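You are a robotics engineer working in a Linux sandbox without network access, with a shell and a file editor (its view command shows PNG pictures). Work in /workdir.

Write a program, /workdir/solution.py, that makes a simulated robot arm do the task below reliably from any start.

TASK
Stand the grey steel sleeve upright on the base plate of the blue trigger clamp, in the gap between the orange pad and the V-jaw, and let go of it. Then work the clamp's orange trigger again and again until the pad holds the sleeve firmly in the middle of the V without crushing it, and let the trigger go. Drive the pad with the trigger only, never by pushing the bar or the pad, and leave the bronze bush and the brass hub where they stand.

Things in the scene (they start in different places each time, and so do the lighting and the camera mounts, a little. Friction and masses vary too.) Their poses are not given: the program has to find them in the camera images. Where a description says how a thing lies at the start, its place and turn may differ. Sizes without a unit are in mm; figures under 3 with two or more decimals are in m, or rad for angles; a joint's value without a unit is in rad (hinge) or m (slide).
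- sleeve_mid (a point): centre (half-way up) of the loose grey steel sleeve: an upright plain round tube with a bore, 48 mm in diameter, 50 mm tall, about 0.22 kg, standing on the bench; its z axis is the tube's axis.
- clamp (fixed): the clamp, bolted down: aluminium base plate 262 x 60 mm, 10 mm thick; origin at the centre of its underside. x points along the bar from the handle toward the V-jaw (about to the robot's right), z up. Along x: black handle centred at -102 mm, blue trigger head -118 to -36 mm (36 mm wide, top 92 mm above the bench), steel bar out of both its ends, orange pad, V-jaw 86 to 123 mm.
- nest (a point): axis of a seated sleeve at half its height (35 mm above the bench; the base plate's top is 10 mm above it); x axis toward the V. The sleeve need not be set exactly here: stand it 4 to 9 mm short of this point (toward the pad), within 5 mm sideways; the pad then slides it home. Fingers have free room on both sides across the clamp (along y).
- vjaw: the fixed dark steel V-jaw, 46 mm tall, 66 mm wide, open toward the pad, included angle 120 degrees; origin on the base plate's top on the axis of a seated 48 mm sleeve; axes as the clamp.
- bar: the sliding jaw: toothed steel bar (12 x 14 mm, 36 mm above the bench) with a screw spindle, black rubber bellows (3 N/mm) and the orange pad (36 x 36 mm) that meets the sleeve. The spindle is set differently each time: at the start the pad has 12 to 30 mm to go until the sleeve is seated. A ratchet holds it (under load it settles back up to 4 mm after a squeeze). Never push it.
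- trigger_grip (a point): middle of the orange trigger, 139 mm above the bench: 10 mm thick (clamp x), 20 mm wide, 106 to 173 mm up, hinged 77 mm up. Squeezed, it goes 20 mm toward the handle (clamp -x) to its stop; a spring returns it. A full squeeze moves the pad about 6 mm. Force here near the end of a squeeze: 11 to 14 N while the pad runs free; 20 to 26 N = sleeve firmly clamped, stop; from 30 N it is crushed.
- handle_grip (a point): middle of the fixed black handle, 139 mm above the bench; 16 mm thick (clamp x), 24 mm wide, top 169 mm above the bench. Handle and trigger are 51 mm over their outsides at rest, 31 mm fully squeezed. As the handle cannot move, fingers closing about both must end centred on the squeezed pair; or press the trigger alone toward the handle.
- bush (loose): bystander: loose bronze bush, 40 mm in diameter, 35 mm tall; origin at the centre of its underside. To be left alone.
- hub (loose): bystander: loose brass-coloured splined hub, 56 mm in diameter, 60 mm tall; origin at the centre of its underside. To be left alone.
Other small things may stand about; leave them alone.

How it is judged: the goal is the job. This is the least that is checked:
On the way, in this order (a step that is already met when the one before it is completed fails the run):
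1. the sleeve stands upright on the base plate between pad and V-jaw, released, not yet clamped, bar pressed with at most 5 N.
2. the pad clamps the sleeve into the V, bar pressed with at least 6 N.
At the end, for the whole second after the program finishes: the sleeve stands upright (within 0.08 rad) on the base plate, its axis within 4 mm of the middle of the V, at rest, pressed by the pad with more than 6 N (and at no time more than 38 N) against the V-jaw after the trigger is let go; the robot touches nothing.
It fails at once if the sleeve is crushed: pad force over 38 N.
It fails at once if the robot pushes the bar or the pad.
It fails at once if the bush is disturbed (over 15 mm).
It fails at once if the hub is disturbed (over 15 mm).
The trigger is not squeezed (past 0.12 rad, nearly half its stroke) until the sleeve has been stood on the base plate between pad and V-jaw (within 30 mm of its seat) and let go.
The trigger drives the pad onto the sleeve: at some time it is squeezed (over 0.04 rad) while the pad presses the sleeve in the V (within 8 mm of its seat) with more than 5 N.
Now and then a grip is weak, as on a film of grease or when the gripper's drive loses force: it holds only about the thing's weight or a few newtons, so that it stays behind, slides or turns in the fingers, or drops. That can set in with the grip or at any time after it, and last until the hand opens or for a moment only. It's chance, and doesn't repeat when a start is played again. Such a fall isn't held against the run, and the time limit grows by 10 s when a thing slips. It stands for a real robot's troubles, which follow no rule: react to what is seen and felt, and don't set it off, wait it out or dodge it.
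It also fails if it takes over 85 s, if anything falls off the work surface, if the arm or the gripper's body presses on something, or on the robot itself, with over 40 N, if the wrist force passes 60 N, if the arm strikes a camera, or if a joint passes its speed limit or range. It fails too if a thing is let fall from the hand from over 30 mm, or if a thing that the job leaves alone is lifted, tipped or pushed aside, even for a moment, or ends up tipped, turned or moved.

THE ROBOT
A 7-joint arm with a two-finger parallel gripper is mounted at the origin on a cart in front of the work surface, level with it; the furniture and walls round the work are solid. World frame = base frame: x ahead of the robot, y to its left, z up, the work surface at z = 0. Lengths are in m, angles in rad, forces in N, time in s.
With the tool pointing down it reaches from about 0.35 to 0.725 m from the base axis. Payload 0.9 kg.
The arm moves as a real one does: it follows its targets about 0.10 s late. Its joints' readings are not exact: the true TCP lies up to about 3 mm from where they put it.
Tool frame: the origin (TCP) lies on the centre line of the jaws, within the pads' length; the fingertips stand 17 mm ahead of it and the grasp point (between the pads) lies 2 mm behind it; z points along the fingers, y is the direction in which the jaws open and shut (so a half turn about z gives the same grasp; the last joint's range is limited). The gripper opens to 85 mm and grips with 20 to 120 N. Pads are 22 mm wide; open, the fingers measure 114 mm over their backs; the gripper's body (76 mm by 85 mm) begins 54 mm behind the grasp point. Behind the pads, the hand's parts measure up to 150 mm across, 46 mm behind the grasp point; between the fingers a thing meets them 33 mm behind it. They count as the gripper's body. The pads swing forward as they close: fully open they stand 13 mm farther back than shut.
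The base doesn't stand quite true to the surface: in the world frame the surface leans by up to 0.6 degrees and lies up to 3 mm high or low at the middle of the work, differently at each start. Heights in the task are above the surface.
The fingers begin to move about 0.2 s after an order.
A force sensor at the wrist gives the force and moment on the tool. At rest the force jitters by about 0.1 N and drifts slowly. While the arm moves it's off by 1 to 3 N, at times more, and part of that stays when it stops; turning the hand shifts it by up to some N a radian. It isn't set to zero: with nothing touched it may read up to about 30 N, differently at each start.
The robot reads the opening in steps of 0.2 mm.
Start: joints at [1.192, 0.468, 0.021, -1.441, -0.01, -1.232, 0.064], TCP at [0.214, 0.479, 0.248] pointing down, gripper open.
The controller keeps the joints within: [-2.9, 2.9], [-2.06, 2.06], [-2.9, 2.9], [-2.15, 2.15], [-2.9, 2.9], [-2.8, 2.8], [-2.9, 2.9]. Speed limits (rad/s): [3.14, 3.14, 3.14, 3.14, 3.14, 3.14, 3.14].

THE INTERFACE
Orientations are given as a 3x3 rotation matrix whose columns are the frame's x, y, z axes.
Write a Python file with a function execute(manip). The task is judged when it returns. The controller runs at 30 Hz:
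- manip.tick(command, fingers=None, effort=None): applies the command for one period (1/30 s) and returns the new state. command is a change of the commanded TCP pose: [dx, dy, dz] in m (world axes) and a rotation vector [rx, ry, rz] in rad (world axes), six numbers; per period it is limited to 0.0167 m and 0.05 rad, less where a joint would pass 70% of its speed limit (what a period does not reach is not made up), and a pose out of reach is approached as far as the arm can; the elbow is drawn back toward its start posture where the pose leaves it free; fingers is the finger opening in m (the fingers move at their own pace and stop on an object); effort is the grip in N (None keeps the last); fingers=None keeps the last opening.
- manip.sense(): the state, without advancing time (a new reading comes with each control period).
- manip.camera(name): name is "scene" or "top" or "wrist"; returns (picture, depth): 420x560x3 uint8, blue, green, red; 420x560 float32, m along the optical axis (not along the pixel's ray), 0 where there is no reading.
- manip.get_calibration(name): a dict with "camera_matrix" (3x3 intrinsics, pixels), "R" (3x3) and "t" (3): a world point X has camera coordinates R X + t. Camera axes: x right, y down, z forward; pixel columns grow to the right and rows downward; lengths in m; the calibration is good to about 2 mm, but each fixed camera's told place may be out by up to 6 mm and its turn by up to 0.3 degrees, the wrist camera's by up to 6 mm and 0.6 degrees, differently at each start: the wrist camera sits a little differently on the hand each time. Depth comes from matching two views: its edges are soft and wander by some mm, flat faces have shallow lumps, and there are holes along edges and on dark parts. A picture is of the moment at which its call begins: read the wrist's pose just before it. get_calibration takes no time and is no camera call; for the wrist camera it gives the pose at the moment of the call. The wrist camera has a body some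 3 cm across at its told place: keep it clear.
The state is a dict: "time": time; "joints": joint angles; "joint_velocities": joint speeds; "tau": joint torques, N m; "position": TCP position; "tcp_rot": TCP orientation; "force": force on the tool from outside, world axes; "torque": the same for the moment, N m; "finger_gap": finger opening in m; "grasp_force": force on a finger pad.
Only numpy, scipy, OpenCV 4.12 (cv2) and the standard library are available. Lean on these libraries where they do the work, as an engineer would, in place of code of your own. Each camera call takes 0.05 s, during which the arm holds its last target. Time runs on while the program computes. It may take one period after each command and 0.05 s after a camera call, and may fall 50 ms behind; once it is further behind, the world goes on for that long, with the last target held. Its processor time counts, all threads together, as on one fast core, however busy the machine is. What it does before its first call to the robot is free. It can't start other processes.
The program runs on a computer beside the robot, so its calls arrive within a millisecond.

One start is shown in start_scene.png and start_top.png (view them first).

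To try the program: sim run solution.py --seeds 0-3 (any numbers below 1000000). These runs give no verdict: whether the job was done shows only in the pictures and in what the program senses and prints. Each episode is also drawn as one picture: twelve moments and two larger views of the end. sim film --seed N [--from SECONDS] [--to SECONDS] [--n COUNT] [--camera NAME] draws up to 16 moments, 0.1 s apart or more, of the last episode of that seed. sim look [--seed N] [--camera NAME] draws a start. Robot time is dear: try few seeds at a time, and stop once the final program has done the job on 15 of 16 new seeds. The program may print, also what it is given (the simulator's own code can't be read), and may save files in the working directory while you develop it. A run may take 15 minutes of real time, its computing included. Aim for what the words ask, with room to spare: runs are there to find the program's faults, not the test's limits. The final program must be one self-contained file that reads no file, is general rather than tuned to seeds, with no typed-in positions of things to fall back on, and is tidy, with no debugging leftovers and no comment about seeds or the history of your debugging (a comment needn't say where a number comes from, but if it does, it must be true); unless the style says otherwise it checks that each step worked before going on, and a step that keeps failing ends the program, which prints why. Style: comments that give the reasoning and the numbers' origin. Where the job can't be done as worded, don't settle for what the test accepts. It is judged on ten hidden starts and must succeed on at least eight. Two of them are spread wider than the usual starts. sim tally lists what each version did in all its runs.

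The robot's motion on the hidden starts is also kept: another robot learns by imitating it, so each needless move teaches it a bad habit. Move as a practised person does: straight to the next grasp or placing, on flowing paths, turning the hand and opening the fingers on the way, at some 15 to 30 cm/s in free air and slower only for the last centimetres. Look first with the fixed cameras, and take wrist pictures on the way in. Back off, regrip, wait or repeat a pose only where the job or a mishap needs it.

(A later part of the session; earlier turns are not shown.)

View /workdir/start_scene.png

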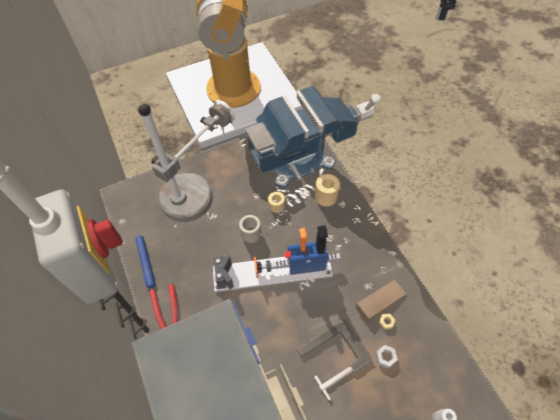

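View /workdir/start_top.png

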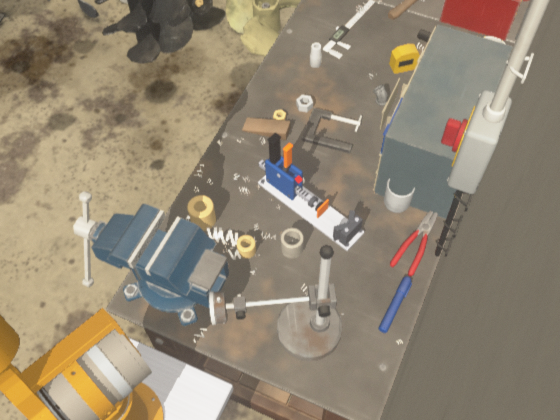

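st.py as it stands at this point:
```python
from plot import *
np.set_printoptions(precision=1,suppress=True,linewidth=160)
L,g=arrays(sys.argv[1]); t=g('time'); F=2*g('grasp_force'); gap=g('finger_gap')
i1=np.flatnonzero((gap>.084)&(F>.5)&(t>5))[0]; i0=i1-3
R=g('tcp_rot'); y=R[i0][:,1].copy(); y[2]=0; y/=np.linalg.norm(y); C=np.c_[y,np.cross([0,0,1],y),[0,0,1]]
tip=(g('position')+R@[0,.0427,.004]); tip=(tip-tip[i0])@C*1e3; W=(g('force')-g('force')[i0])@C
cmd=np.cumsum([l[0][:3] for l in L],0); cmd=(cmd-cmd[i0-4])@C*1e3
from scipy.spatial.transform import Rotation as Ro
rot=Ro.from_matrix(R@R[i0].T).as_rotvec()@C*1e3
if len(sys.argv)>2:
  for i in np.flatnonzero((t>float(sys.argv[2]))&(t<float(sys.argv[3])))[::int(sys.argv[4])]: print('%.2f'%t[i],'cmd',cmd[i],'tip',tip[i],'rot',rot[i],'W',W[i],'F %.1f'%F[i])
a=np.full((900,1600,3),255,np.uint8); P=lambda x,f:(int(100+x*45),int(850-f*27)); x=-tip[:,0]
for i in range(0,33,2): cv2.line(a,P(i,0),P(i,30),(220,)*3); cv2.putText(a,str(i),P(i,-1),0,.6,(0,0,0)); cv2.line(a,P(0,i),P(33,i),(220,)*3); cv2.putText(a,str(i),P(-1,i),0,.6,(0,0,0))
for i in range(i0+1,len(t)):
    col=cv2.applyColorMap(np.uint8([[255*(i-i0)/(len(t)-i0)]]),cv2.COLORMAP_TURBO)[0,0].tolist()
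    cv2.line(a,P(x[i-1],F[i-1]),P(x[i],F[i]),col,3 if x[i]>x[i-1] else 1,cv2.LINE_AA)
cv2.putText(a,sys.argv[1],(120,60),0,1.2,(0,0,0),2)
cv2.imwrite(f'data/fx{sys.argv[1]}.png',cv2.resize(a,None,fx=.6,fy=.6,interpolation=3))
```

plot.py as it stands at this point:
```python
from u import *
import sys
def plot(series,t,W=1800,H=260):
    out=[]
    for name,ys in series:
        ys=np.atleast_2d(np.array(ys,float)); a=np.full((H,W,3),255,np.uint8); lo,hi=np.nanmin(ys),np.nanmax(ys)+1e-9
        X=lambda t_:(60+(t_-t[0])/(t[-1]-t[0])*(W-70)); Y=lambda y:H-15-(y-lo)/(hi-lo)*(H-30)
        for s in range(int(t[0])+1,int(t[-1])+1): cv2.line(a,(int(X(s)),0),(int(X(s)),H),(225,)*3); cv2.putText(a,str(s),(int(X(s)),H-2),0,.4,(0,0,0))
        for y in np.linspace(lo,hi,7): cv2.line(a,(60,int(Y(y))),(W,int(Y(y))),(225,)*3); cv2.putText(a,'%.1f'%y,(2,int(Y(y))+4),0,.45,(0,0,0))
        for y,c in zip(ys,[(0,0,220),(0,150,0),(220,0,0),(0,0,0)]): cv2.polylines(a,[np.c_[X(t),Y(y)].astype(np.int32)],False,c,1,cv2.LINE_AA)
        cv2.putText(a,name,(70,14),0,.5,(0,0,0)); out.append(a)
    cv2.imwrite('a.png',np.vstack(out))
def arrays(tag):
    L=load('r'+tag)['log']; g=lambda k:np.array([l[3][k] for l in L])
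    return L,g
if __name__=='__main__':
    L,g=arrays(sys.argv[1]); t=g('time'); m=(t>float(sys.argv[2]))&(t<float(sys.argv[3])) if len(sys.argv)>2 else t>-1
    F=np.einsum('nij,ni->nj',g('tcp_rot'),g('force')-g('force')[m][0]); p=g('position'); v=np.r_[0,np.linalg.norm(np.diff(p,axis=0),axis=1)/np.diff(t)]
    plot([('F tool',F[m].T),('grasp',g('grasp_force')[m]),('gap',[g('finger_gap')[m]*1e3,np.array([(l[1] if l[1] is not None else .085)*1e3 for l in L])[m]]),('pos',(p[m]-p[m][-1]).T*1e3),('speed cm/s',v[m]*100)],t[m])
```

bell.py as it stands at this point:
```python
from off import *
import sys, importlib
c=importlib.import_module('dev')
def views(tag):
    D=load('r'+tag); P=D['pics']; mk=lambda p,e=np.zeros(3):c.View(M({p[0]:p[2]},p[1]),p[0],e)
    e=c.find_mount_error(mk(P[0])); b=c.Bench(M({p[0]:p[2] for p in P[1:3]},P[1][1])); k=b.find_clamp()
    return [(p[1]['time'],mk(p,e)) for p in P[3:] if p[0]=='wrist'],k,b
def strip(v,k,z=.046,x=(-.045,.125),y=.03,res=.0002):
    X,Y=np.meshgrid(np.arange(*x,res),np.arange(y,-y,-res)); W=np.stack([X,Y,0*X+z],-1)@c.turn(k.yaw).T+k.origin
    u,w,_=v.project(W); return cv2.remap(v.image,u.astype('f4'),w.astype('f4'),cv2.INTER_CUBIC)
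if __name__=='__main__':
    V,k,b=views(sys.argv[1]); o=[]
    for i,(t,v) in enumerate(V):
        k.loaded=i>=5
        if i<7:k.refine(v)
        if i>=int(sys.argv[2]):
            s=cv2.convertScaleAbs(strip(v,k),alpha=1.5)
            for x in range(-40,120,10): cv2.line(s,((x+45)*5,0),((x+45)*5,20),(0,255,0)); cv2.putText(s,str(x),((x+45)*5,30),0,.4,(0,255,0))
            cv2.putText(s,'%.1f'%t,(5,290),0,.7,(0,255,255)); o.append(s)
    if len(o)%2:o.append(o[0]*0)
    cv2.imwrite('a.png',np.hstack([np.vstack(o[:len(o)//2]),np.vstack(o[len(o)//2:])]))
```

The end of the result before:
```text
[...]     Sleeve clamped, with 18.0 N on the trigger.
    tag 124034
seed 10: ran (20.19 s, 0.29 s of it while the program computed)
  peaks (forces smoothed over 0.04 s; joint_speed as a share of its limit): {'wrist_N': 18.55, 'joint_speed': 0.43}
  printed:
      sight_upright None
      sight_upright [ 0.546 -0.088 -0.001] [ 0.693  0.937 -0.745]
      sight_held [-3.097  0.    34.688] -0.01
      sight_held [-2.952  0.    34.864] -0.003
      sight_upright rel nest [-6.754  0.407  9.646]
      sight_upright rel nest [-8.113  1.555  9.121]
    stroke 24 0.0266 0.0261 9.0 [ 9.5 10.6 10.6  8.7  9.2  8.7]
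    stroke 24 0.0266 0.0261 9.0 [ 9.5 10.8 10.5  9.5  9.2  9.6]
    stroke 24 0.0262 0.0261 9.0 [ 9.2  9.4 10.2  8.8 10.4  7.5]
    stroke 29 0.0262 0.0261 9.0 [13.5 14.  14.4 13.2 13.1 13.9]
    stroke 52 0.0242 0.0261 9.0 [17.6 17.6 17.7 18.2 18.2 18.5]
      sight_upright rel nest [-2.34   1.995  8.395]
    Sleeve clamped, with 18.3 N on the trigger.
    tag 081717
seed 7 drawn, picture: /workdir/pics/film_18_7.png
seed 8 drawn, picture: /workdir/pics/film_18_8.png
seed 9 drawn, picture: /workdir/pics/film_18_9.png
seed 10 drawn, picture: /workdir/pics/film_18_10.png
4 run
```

```bash
cd /workdir; python3 st.py 108665 8.5 9.9 2;python3 st.py 108665 14.3 17.5 4; for t in 005790 124034 081717; do python3 st.py $t; done
cat > fin.py <<'E'
from bell import *
o=[]
for tag in sys.argv[1:]:
    V,k,b=views(tag); row=[]
    for i,(t,v) in enumerate(V[:-1]): k.refine(v,k.world(.07,0,.01) if i>=len(V)-3 else v.tcp+v.tcp_rot@[0,0,.034])
    for t,v in V[-2:]:
        s=strip(v,k,z=.047,x=(-.02,.11),y=.024,res=.000143)
        for x in range(-10,110,5): cv2.line(s,((x+20)*7,0),((x+20)*7,14),(0,255,0)); cv2.putText(s,str(x),((x+20)*7-8,28),0,.4,(0,255,0))
        cv2.putText(s,'%s %.1f'%(tag,t),(5,325),0,.7,(0,255,255),2); row.append(s)
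    o.append(np.hstack(row))
cv2.imwrite('a.png',np.vstack(o))
f=[cv2.imread(f'data/fx{t}.png') for t in sys.argv[1:]]
cv2.imwrite('b.png',np.vstack([np.hstack(f[i:i+2]) for i in range(0,len(f)-1,2)]))
E
sed -i "s/import_module('dev')/import_module('solution')/" bell.py; python3 fin.py 108665 005790 124034 081717
```

View /workdir/a.png

View /workdir/b.png

View /workdir/pics/film_18_8.png

```text
8.52 cmd [3. 0. 0.] tip [3.8 1.3 1.7] rot [2.5 1.9 0.8] W [-0.1  0.   0. ] F 0.0
8.58 cmd [1. 0. 0.] tip [3.6 1.3 0.9] rot [2.2 1.3 0.3] W [-0.   0.2  0.5] F 0.0
8.65 cmd [-1. -0.  0.] tip [2.5 1.  0.5] rot [ 1.5  0.7 -0.1] W [-0.2  0.2  0.2] F 0.0
8.72 cmd [-3. -0.  0.] tip [0.9 0.2 0.1] rot [ 0.2  0.1 -0.1] W [-0.   0.1 -0.3] F 0.0
8.78 cmd [-5. -0.  0.] tip [-1.1  0.   0. ] rot [0.2 0.2 0.1] W [0.2 0.1 0.1] F 0.0
8.85 cmd [-7. -0.  0.] tip [-3.3  0.4  0.3] rot [1.2 0.3 0. ] W [ 3.7 -1.7  0.4] F 5.2
8.92 cmd [-9.  -0.2  0.1] tip [-4.   0.5  0.3] rot [ 0.8 -2.1 -0.9] W [ 5.5 -3.2  3.4] F 5.4
8.98 cmd [-11.   -0.5   0.5] tip [-5.5  0.6  0.5] rot [ 0.9 -2.5 -1.6] W [ 4.8 -3.2  4. ] F 5.6
9.05 cmd [-13.   -0.7   0.8] tip [-6.2  0.6  0.7] rot [ 0.8 -5.1 -1.7] W [ 8.1 -2.8  2.4] F 8.5
9.12 cmd [-15.  -1.   1.] tip [-7.3  0.6  0.9] rot [ 0.9 -6.2 -2.6] W [ 9.2 -2.6  2.7] F 9.6
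9.18 cmd [-17.   -1.2   1.3] tip [-8.9  0.6  1.2] rot [ 1.2 -6.5 -3. ] W [ 9.2 -2.2  3.3] F 10.1
9.25 cmd [-19.   -1.3   1.5] tip [-10.9   0.6   1.5] rot [ 1.7 -6.3 -3. ] W [ 8.6 -1.9  2.7] F 9.0
9.32 cmd [-21.   -1.5   1.8] tip [-13.    0.6   1.8] rot [ 2.2 -6.2 -2.8] W [ 8.4 -1.2  1.8] F 8.5
9.38 cmd [-23.   -1.5   1.9] tip [-15.2   0.6   2. ] rot [ 2.5 -5.6 -2.8] W [ 8.9 -0.9  1.2] F 8.6
9.45 cmd [-25.   -1.6   2.1] tip [-17.4   0.6   2.1] rot [ 2.8 -5.3 -2.6] W [ 9.5 -0.8  1. ] F 9.5
9.52 cmd [-27.   -1.7   2.1] tip [-19.4   0.6   2.2] rot [ 3.  -5.2 -2.7] W [ 8.2 -0.2  0.5] F 8.4
9.58 cmd [-29.   -1.7   2.2] tip [-21.1   0.6   2.2] rot [ 2.9 -5.8 -2.6] W [ 7.9  0.1 -0.4] F 8.0
9.65 cmd [-31.   -1.7   2.2] tip [-22.8   0.6   2.1] rot [ 2.8 -6.6 -2.6] W [ 8.6  0.3 -0.4] F 7.9
9.72 cmd [-32.8  -1.7   2.2] tip [-23.2   0.6   2.1] rot [ 2.1 -9.9 -2.9] W [13.4 -0.2  1.1] F 12.7
9.78 cmd [-33.1  -1.6   2.2] tip [-23.4   0.6   2. ] rot [  1.1 -12.8  -4.1] W [16.2 -1.3  2. ] F 16.2
9.85 cmd [-29.1  -1.4   2. ] tip [-23.4   0.6   2. ] rot [  0.4 -14.2  -4.4] W [16.7 -3.   5.1] F 17.6
14.32 cmd [-4.2 -0.   0. ] tip [-0.3  1.3  0.8] rot [2.4 1.7 0.1] W [ 0.  -0.3  0.1] F 0.0
14.45 cmd [-9.2 -0.   0. ] tip [-3.4  1.8  2. ] rot [ 4.3  4.  -4.9] W [ 5.5 -0.1 -2.7] F 6.6
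14.58 cmd [-14.1  -0.2   0.3] tip [-6.7  1.9  2.3] rot [ 3.2 -0.8 -4.5] W [ 6.2 -1.8  5.6] F 6.5
14.72 cmd [-19.   -0.4   1. ] tip [-9.7  2.   2.6] rot [ 3.  -4.9 -4.5] W [11.7 -1.4  5.5] F 12.3
14.85 cmd [-22.7  -0.7   1.8] tip [-12.   2.   3.] rot [ 2.  -8.5 -6.5] W [14.1 -1.1  4.5] F 14.9
14.98 cmd [-25.1  -0.8   2.4] tip [-15.2   2.    3.3] rot [ 2.3 -8.1 -6.2] W [12.7  0.3  1.4] F 12.5
15.12 cmd [-28.3  -0.7   2.5] tip [-17.2   2.    3.5] rot [ 1.9 -9.6 -6.5] W [14.6  0.3  1.2] F 14.5
15.25 cmd [-30.1  -0.7   2.7] tip [-19.1   2.    3.5] rot [  1.1 -11.   -7.3] W [15.3 -0.3  1.5] F 15.5
15.38 cmd [-31.4  -0.7   2.9] tip [-20.8   2.    3.5] rot [  1.2 -10.8  -7.1] W [15.4  0.2  0.5] F 14.8
15.52 cmd [-32.8  -0.7   2.9] tip [-21.6   2.    3.5] rot [  0.8 -12.   -7.4] W [16.3 -0.3  0.6] F 16.0
15.65 cmd [-31.3  -0.7   2.7] tip [-22.4   2.    3.5] rot [  0.5 -12.7  -7.5] W [16.7 -0.2  0.9] F 16.2
15.78 cmd [-18.6  -0.4   1.6] tip [-21.9   2.1   3.1] rot [  1.3 -10.7  -2.6] W [ 8.  -2.6 10.1] F 11.2
15.92 cmd [-4.4 -0.1  0.4] tip [-15.2   2.    2.2] rot [4.5 0.2 2.7] W [-0.9  0.  -0.2] F 0.0
16.05 cmd [0.1 0.  0. ] tip [-3.8  0.7  0.3] rot [1.3 0.8 3.1] W [ 0.8 -0.3  0.3] F 0.0
16.18 cmd [-1.2 -0.   0. ] tip [-1.   1.1  0.5] rot [2.  1.8 2. ] W [-0.4  0.1  0.2] F 0.0
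16.32 cmd [-3.9 -0.   0. ] tip [-1.   1.   0.5] rot [ 1.8  1.8 -0. ] W [-0.5 -0.2 -0.3] F 0.0
16.45 cmd [-6.5 -0.   0. ] tip [-3.1  1.8  1.8] rot [ 4.5  4.2 -3.7] W [-0.3  0.5  0.1] F 0.1
16.58 cmd [-9.2  0.  -0.1] tip [-4.2  1.9  1.9] rot [ 3.4  0.1 -3.8] W [ 5.4 -1.7  4.2] F 5.4
16.72 cmd [-11.9  -0.2   0.6] tip [-7.3  2.   2.3] rot [ 3.9  0.6 -3.8] W [ 4.3 -1.2  4.4] F 4.7
16.85 cmd [-14.5  -0.3   1.2] tip [-8.6  2.   2.5] rot [ 3.6 -3.2 -2.8] W [ 9.7 -0.2  4.3] F 9.9
16.98 cmd [-17.2  -0.3   1.8] tip [-9.   2.   2.6] rot [ 2.2 -7.  -4. ] W [13.4 -0.2  3.1] F 13.6
17.12 cmd [-19.5  -0.4   2.2] tip [-9.6  2.   2.7] rot [  1.  -10.6  -5.2] W [16.4 -0.6  2.6] F 16.6
17.25 cmd [-20.8  -0.4   2.6] tip [-10.7   2.    2.9] rot [  0.5 -11.5  -6.5] W [15.6 -0.7  2.1] F 15.9
17.38 cmd [-22.2  -0.5   2.9] tip [-12.    2.    3.1] rot [  0.6 -11.6  -6.3] W [16.  -0.2  0.9] F 16.0
```

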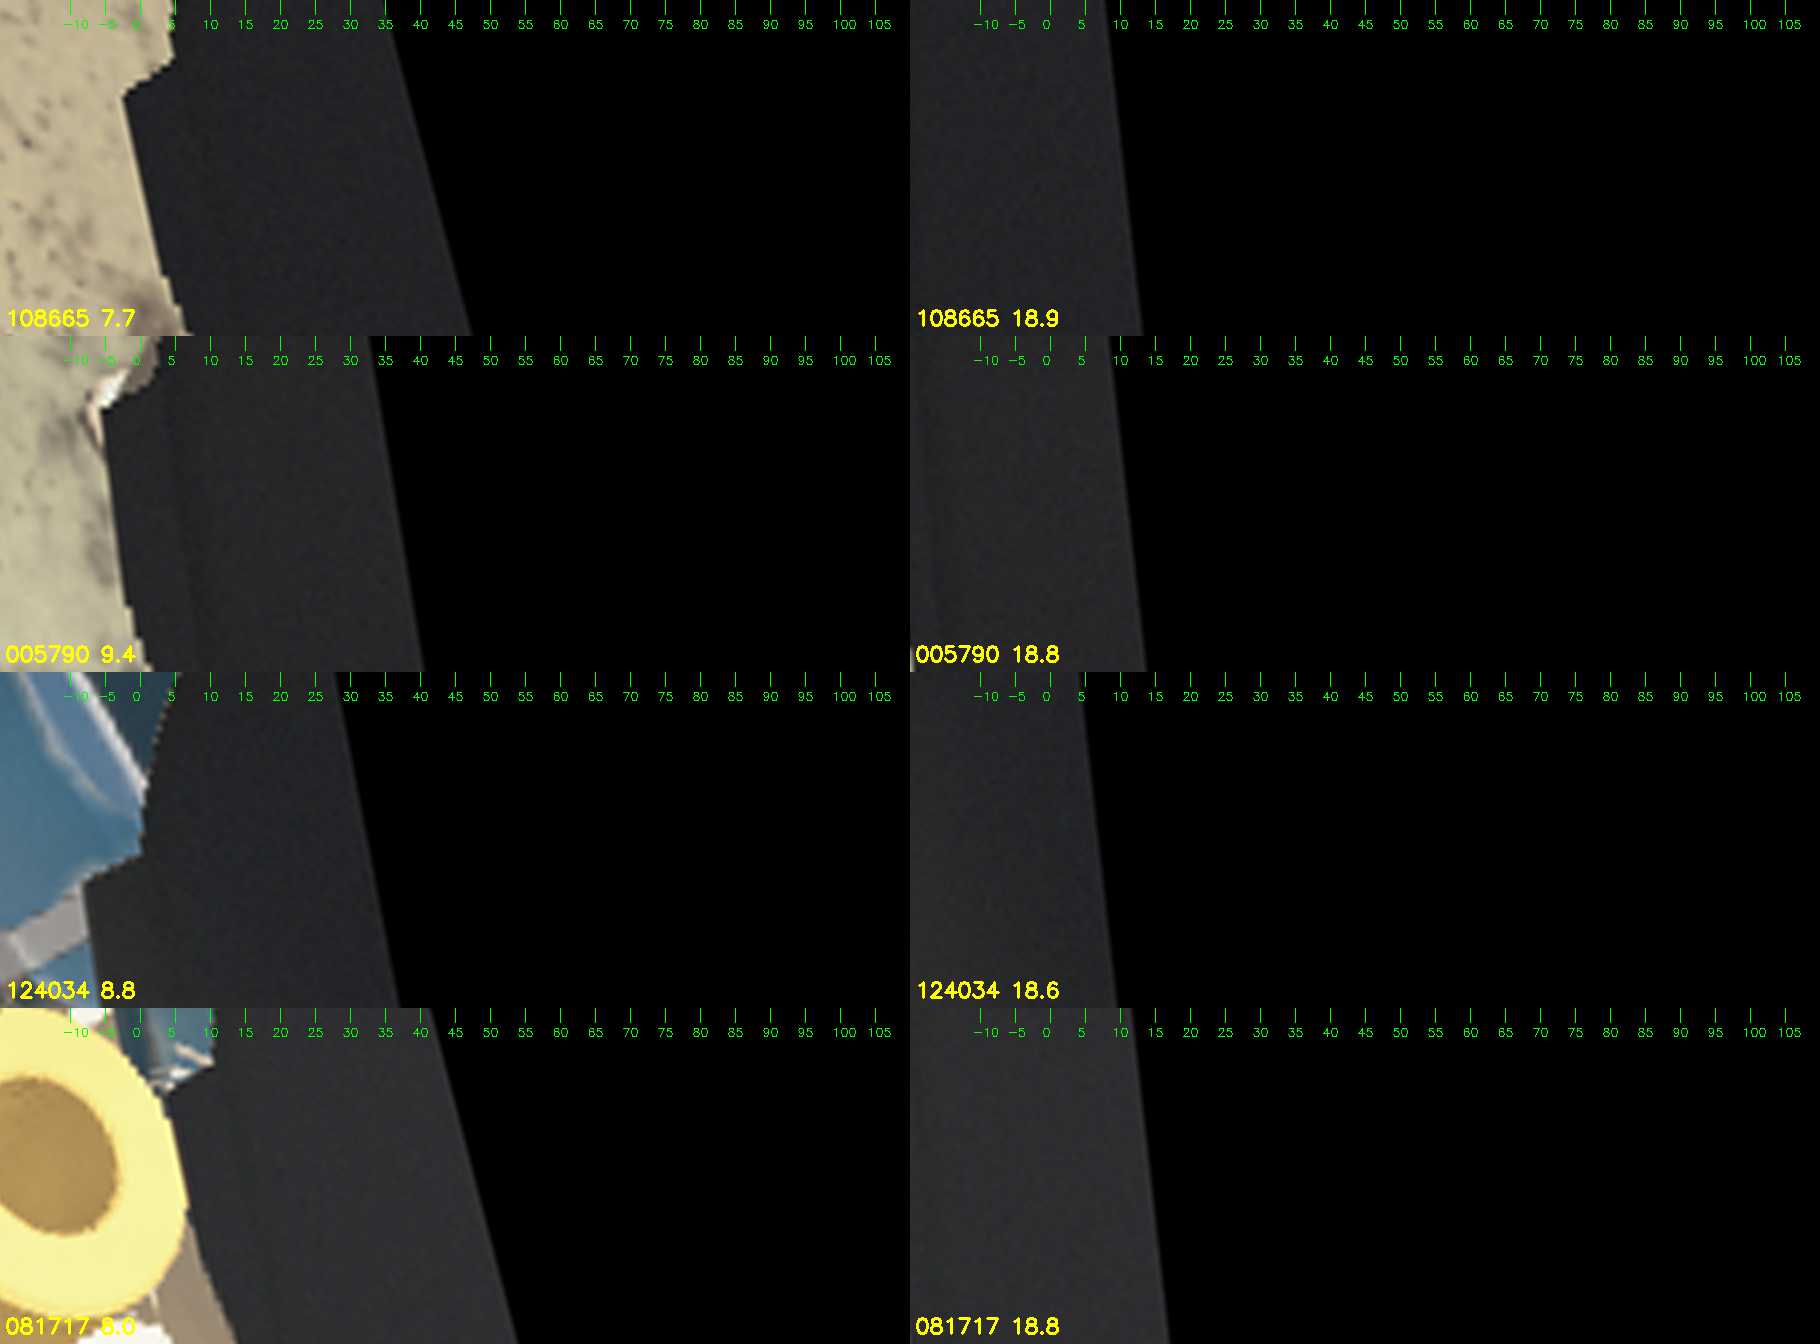

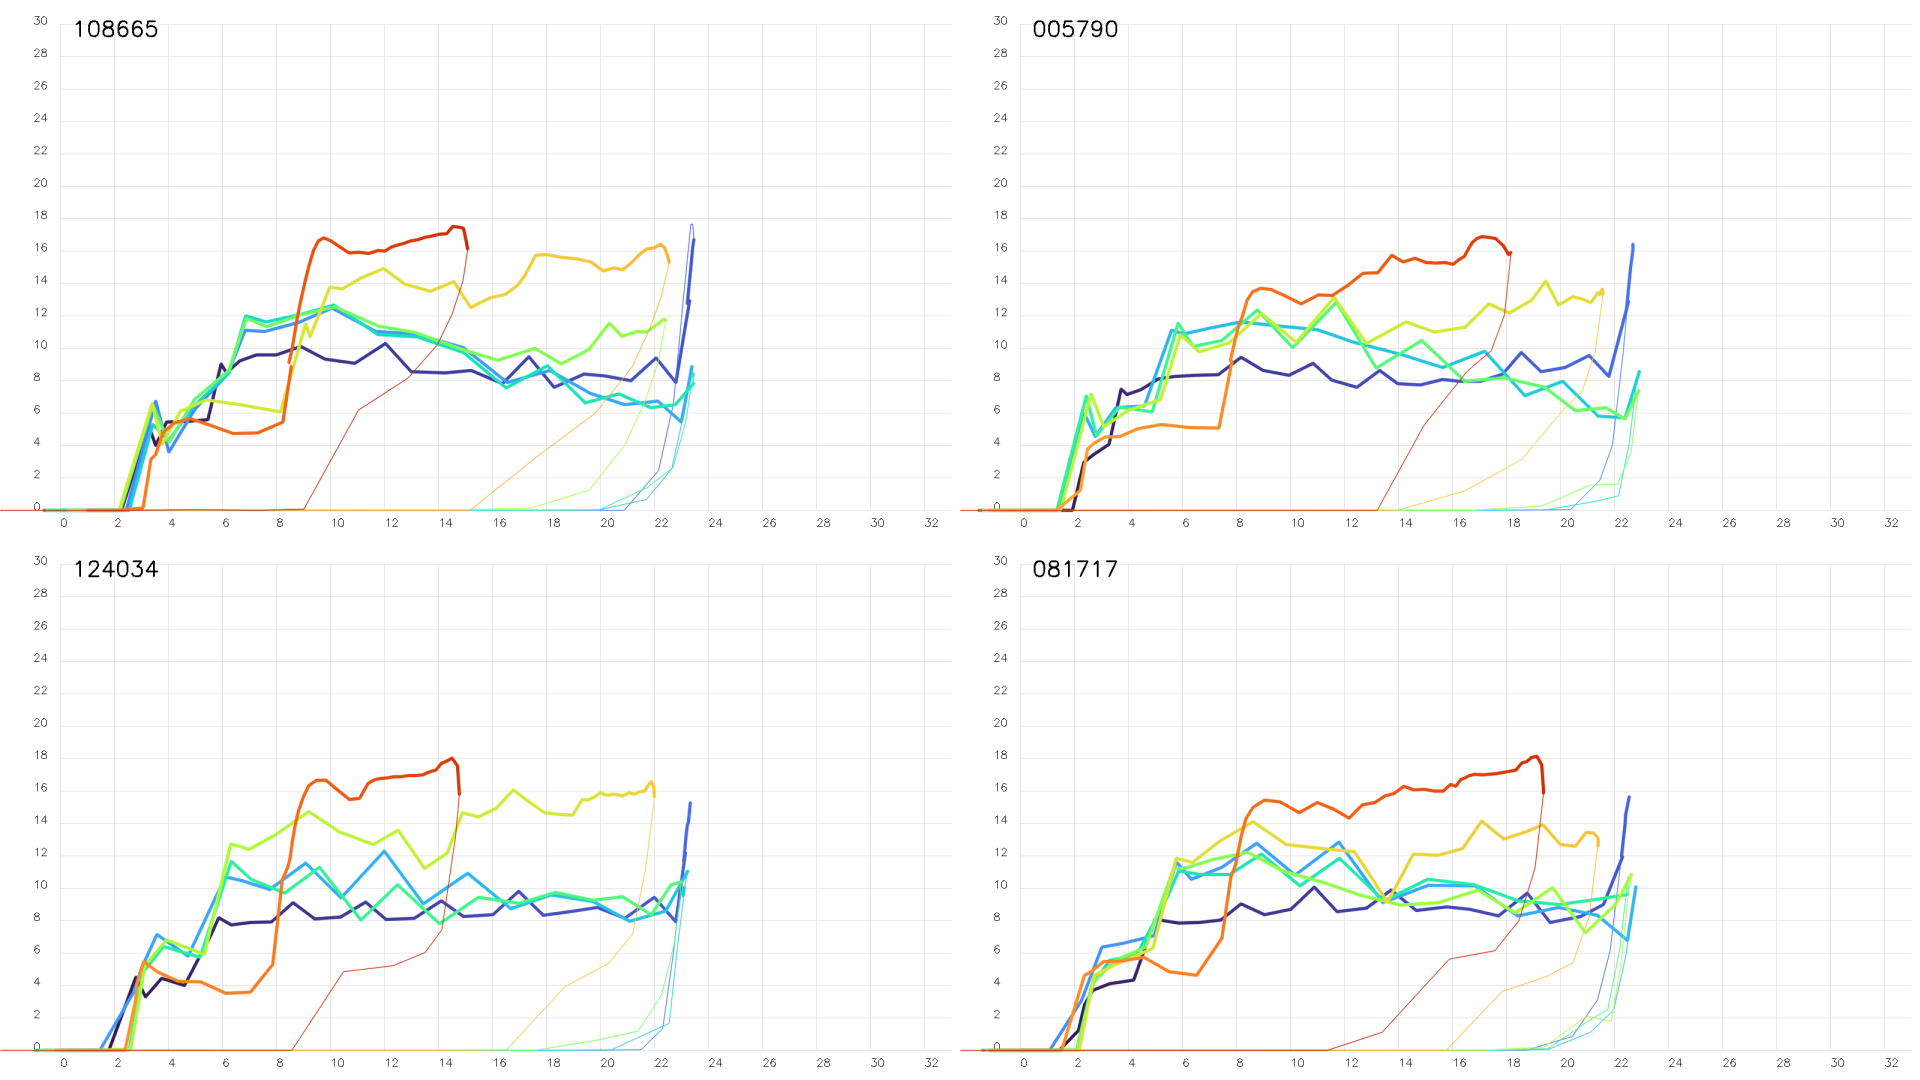

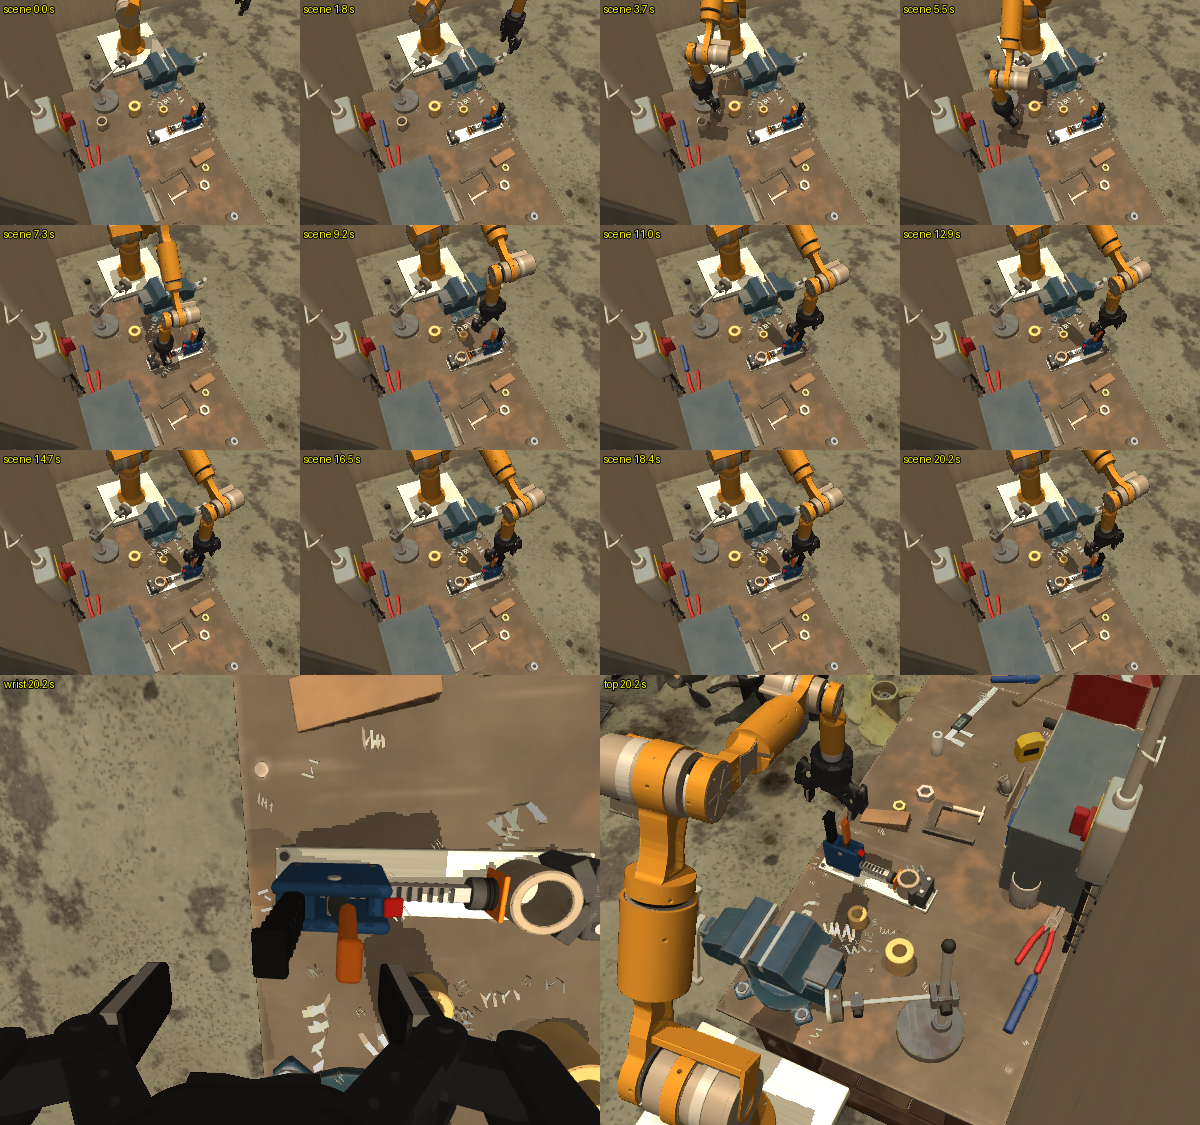

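```bash
cd /workdir; sed -i 's/u,w,_=v.project/w,u,_=v.project/' bell.py; python3 fin.py 108665 005790 124034 081717; sim film --seed 8 --from 3.2 --to 5.4 --n 8 --camera top
```

View /workdir/a.png

```text
picture: /workdir/pics/part_0_8.png
```

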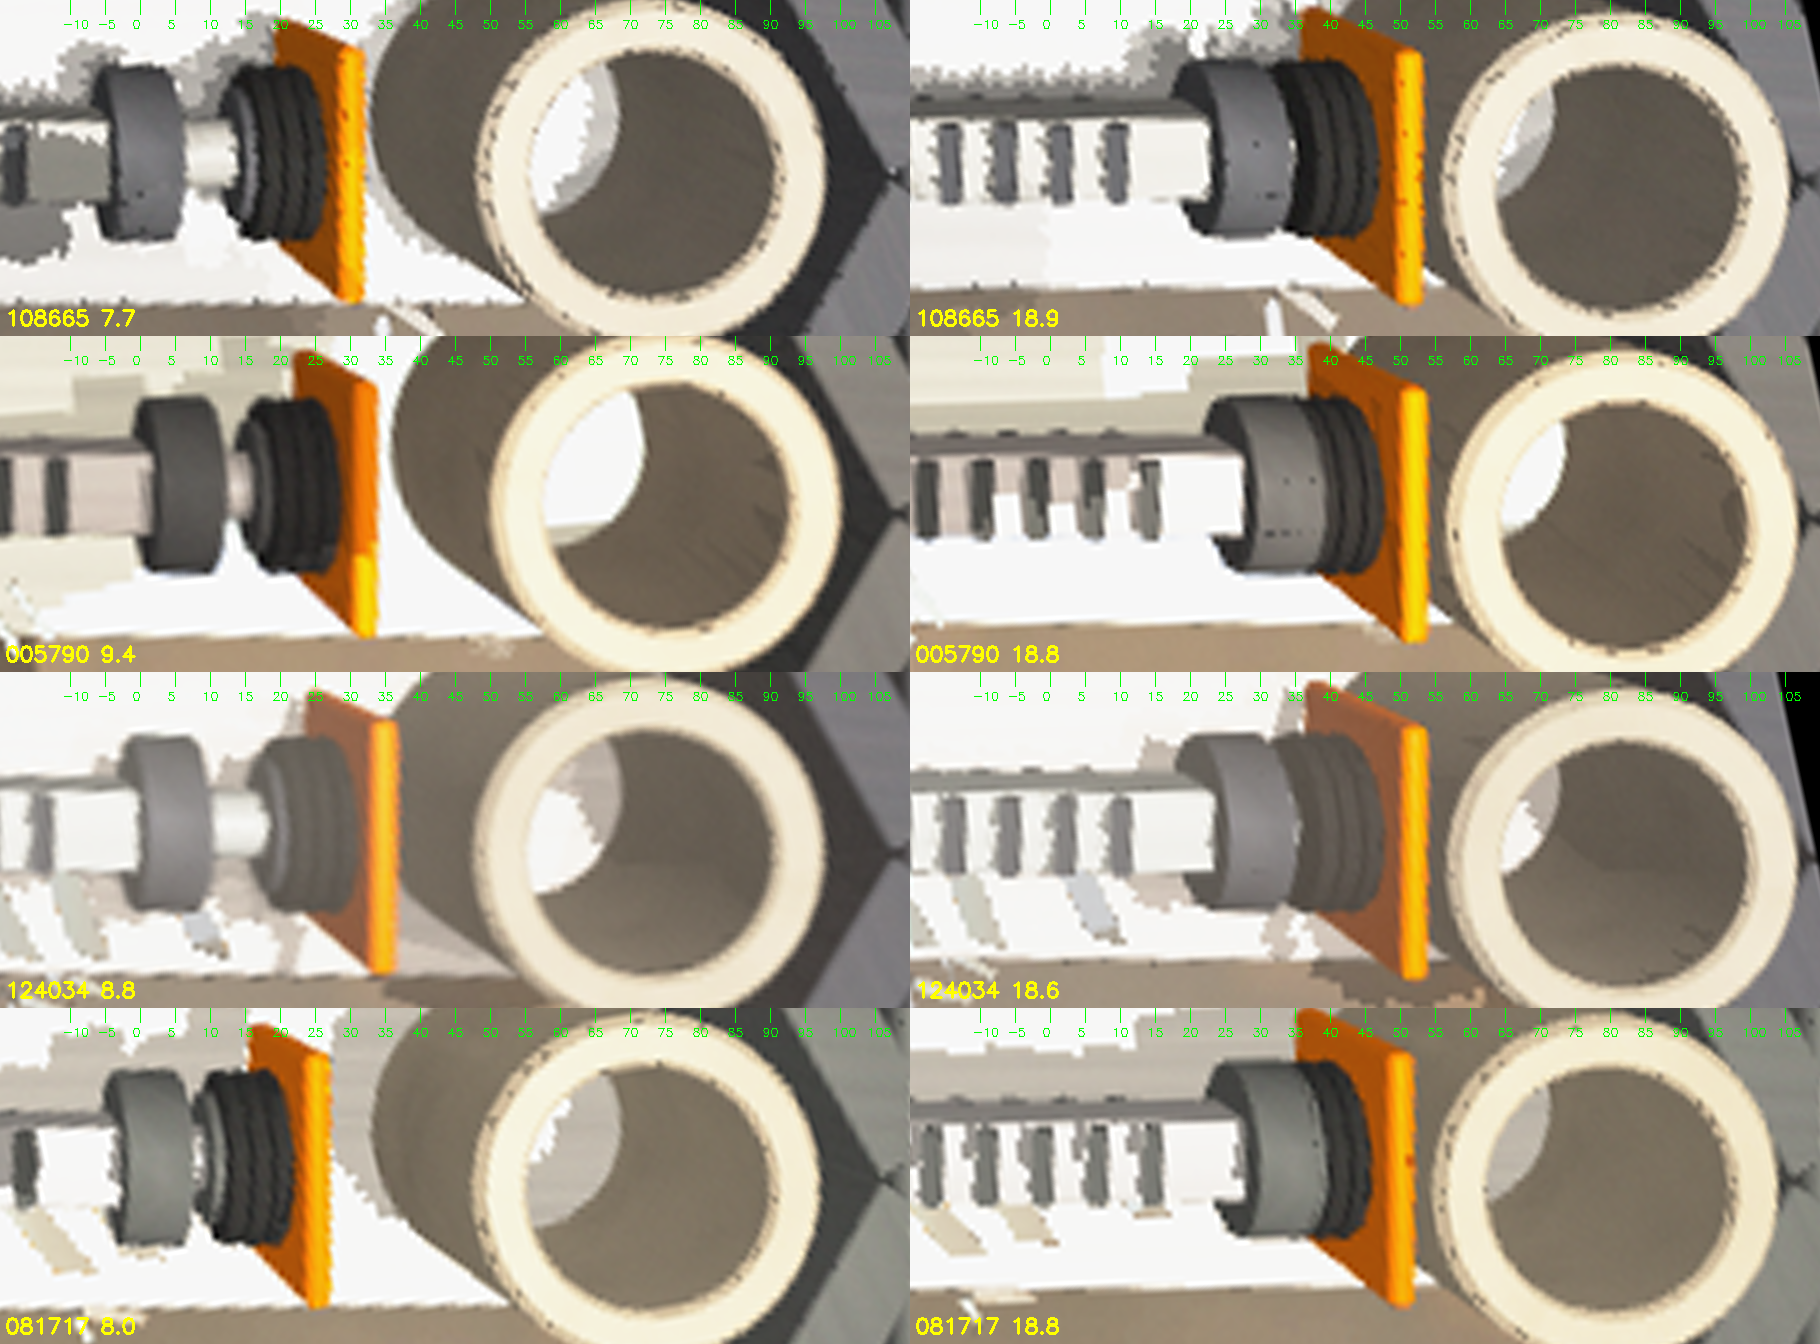

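View /workdir/pics/part_0_8.png

```bash
cd /workdir; cat > kin.py <<'E'
from plot import *
from scipy.optimize import least_squares
from scipy.spatial.transform import Rotation as Ro
import itertools
S=[l[3] for t in('005790','124034','108665') for l in load('r'+t)['log'][:280:12]]
def fk(q,p,sg):
    R=np.eye(3);x=np.array([0,0,p[0]]); out=[x]
    for i,ax in enumerate('zyzyzyz'):
        R=R@Ro.from_euler(ax,sg[i]*q[i]).as_matrix()
        if i in(1,3,5): x=x+R[:,2]*p[(i+1)//2]; out.append(x)
    return out,R
for a,b in itertools.product((1,-1),repeat=2):
    sg=[1,1,a,-1,b,-1,1]
    r=least_squares(lambda p:np.concatenate([fk(s['joints'],p,sg)[0][-1]-s['position'] for s in S]),[.3,.4,.4,.3]); print(sg,r.x,abs(r.fun).max())
    if abs(r.fun).max()<.004:
        s=min((l[3] for l in load('r005790')['log']),key=lambda s:s['position'][2]); print(s['joints'],np.round(fk(s['joints'],r.x,sg)[0],3))
E
python3 kin.py
```

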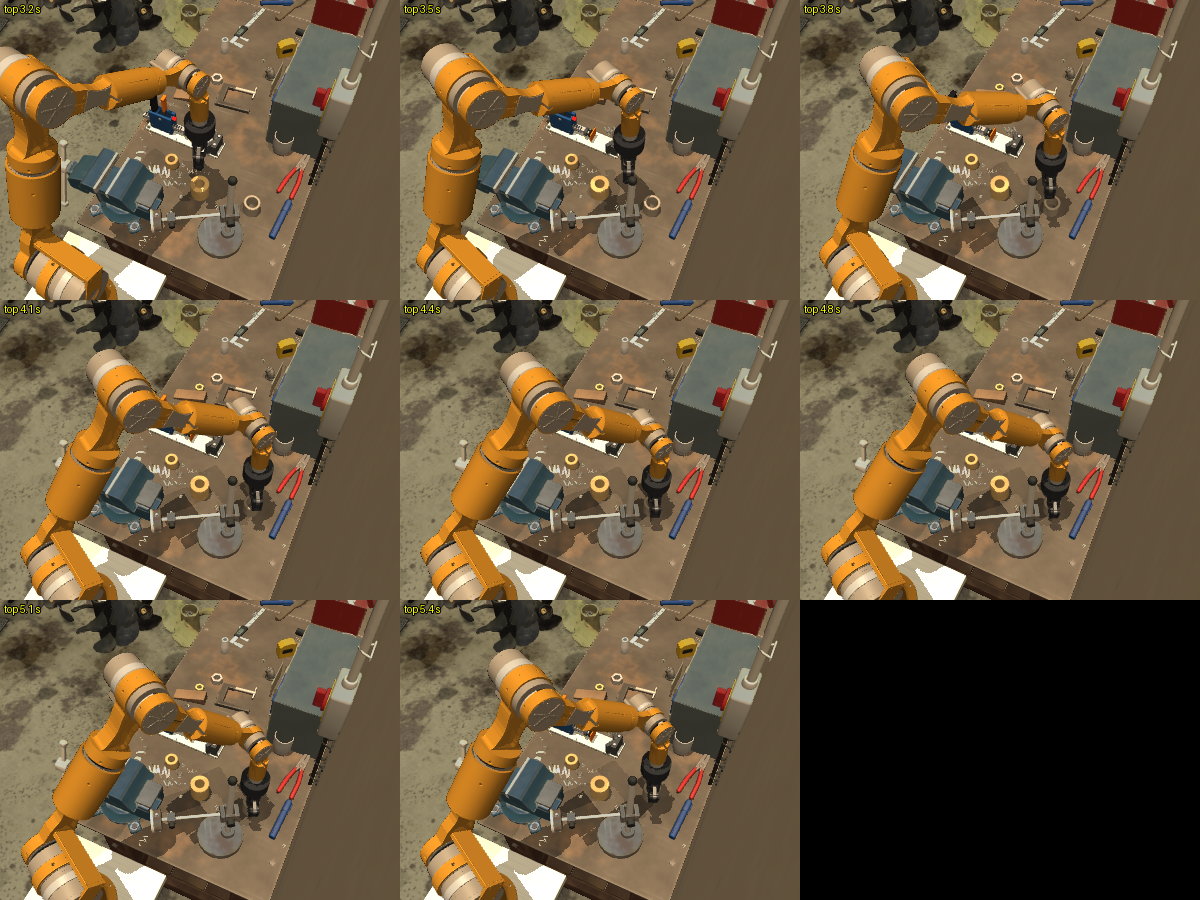

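```text
[1, 1, 1, -1, 1, -1, 1] [0.02016481 0.43838339 0.33966402 0.04968243] 0.031218912931804413
[1, 1, 1, -1, -1, -1, 1] [-0.01654259  0.44750099  0.33324391  0.02383033] 0.037914976569761144
[1, 1, -1, -1, 1, -1, 1] [-0.43995005  0.4567132   0.31750361 -0.3913869 ] 0.08424534020743094
[1, 1, -1, -1, -1, -1, 1] [0.38060762 0.56117418 0.24085681 0.55912129] 0.11022231918860707
```

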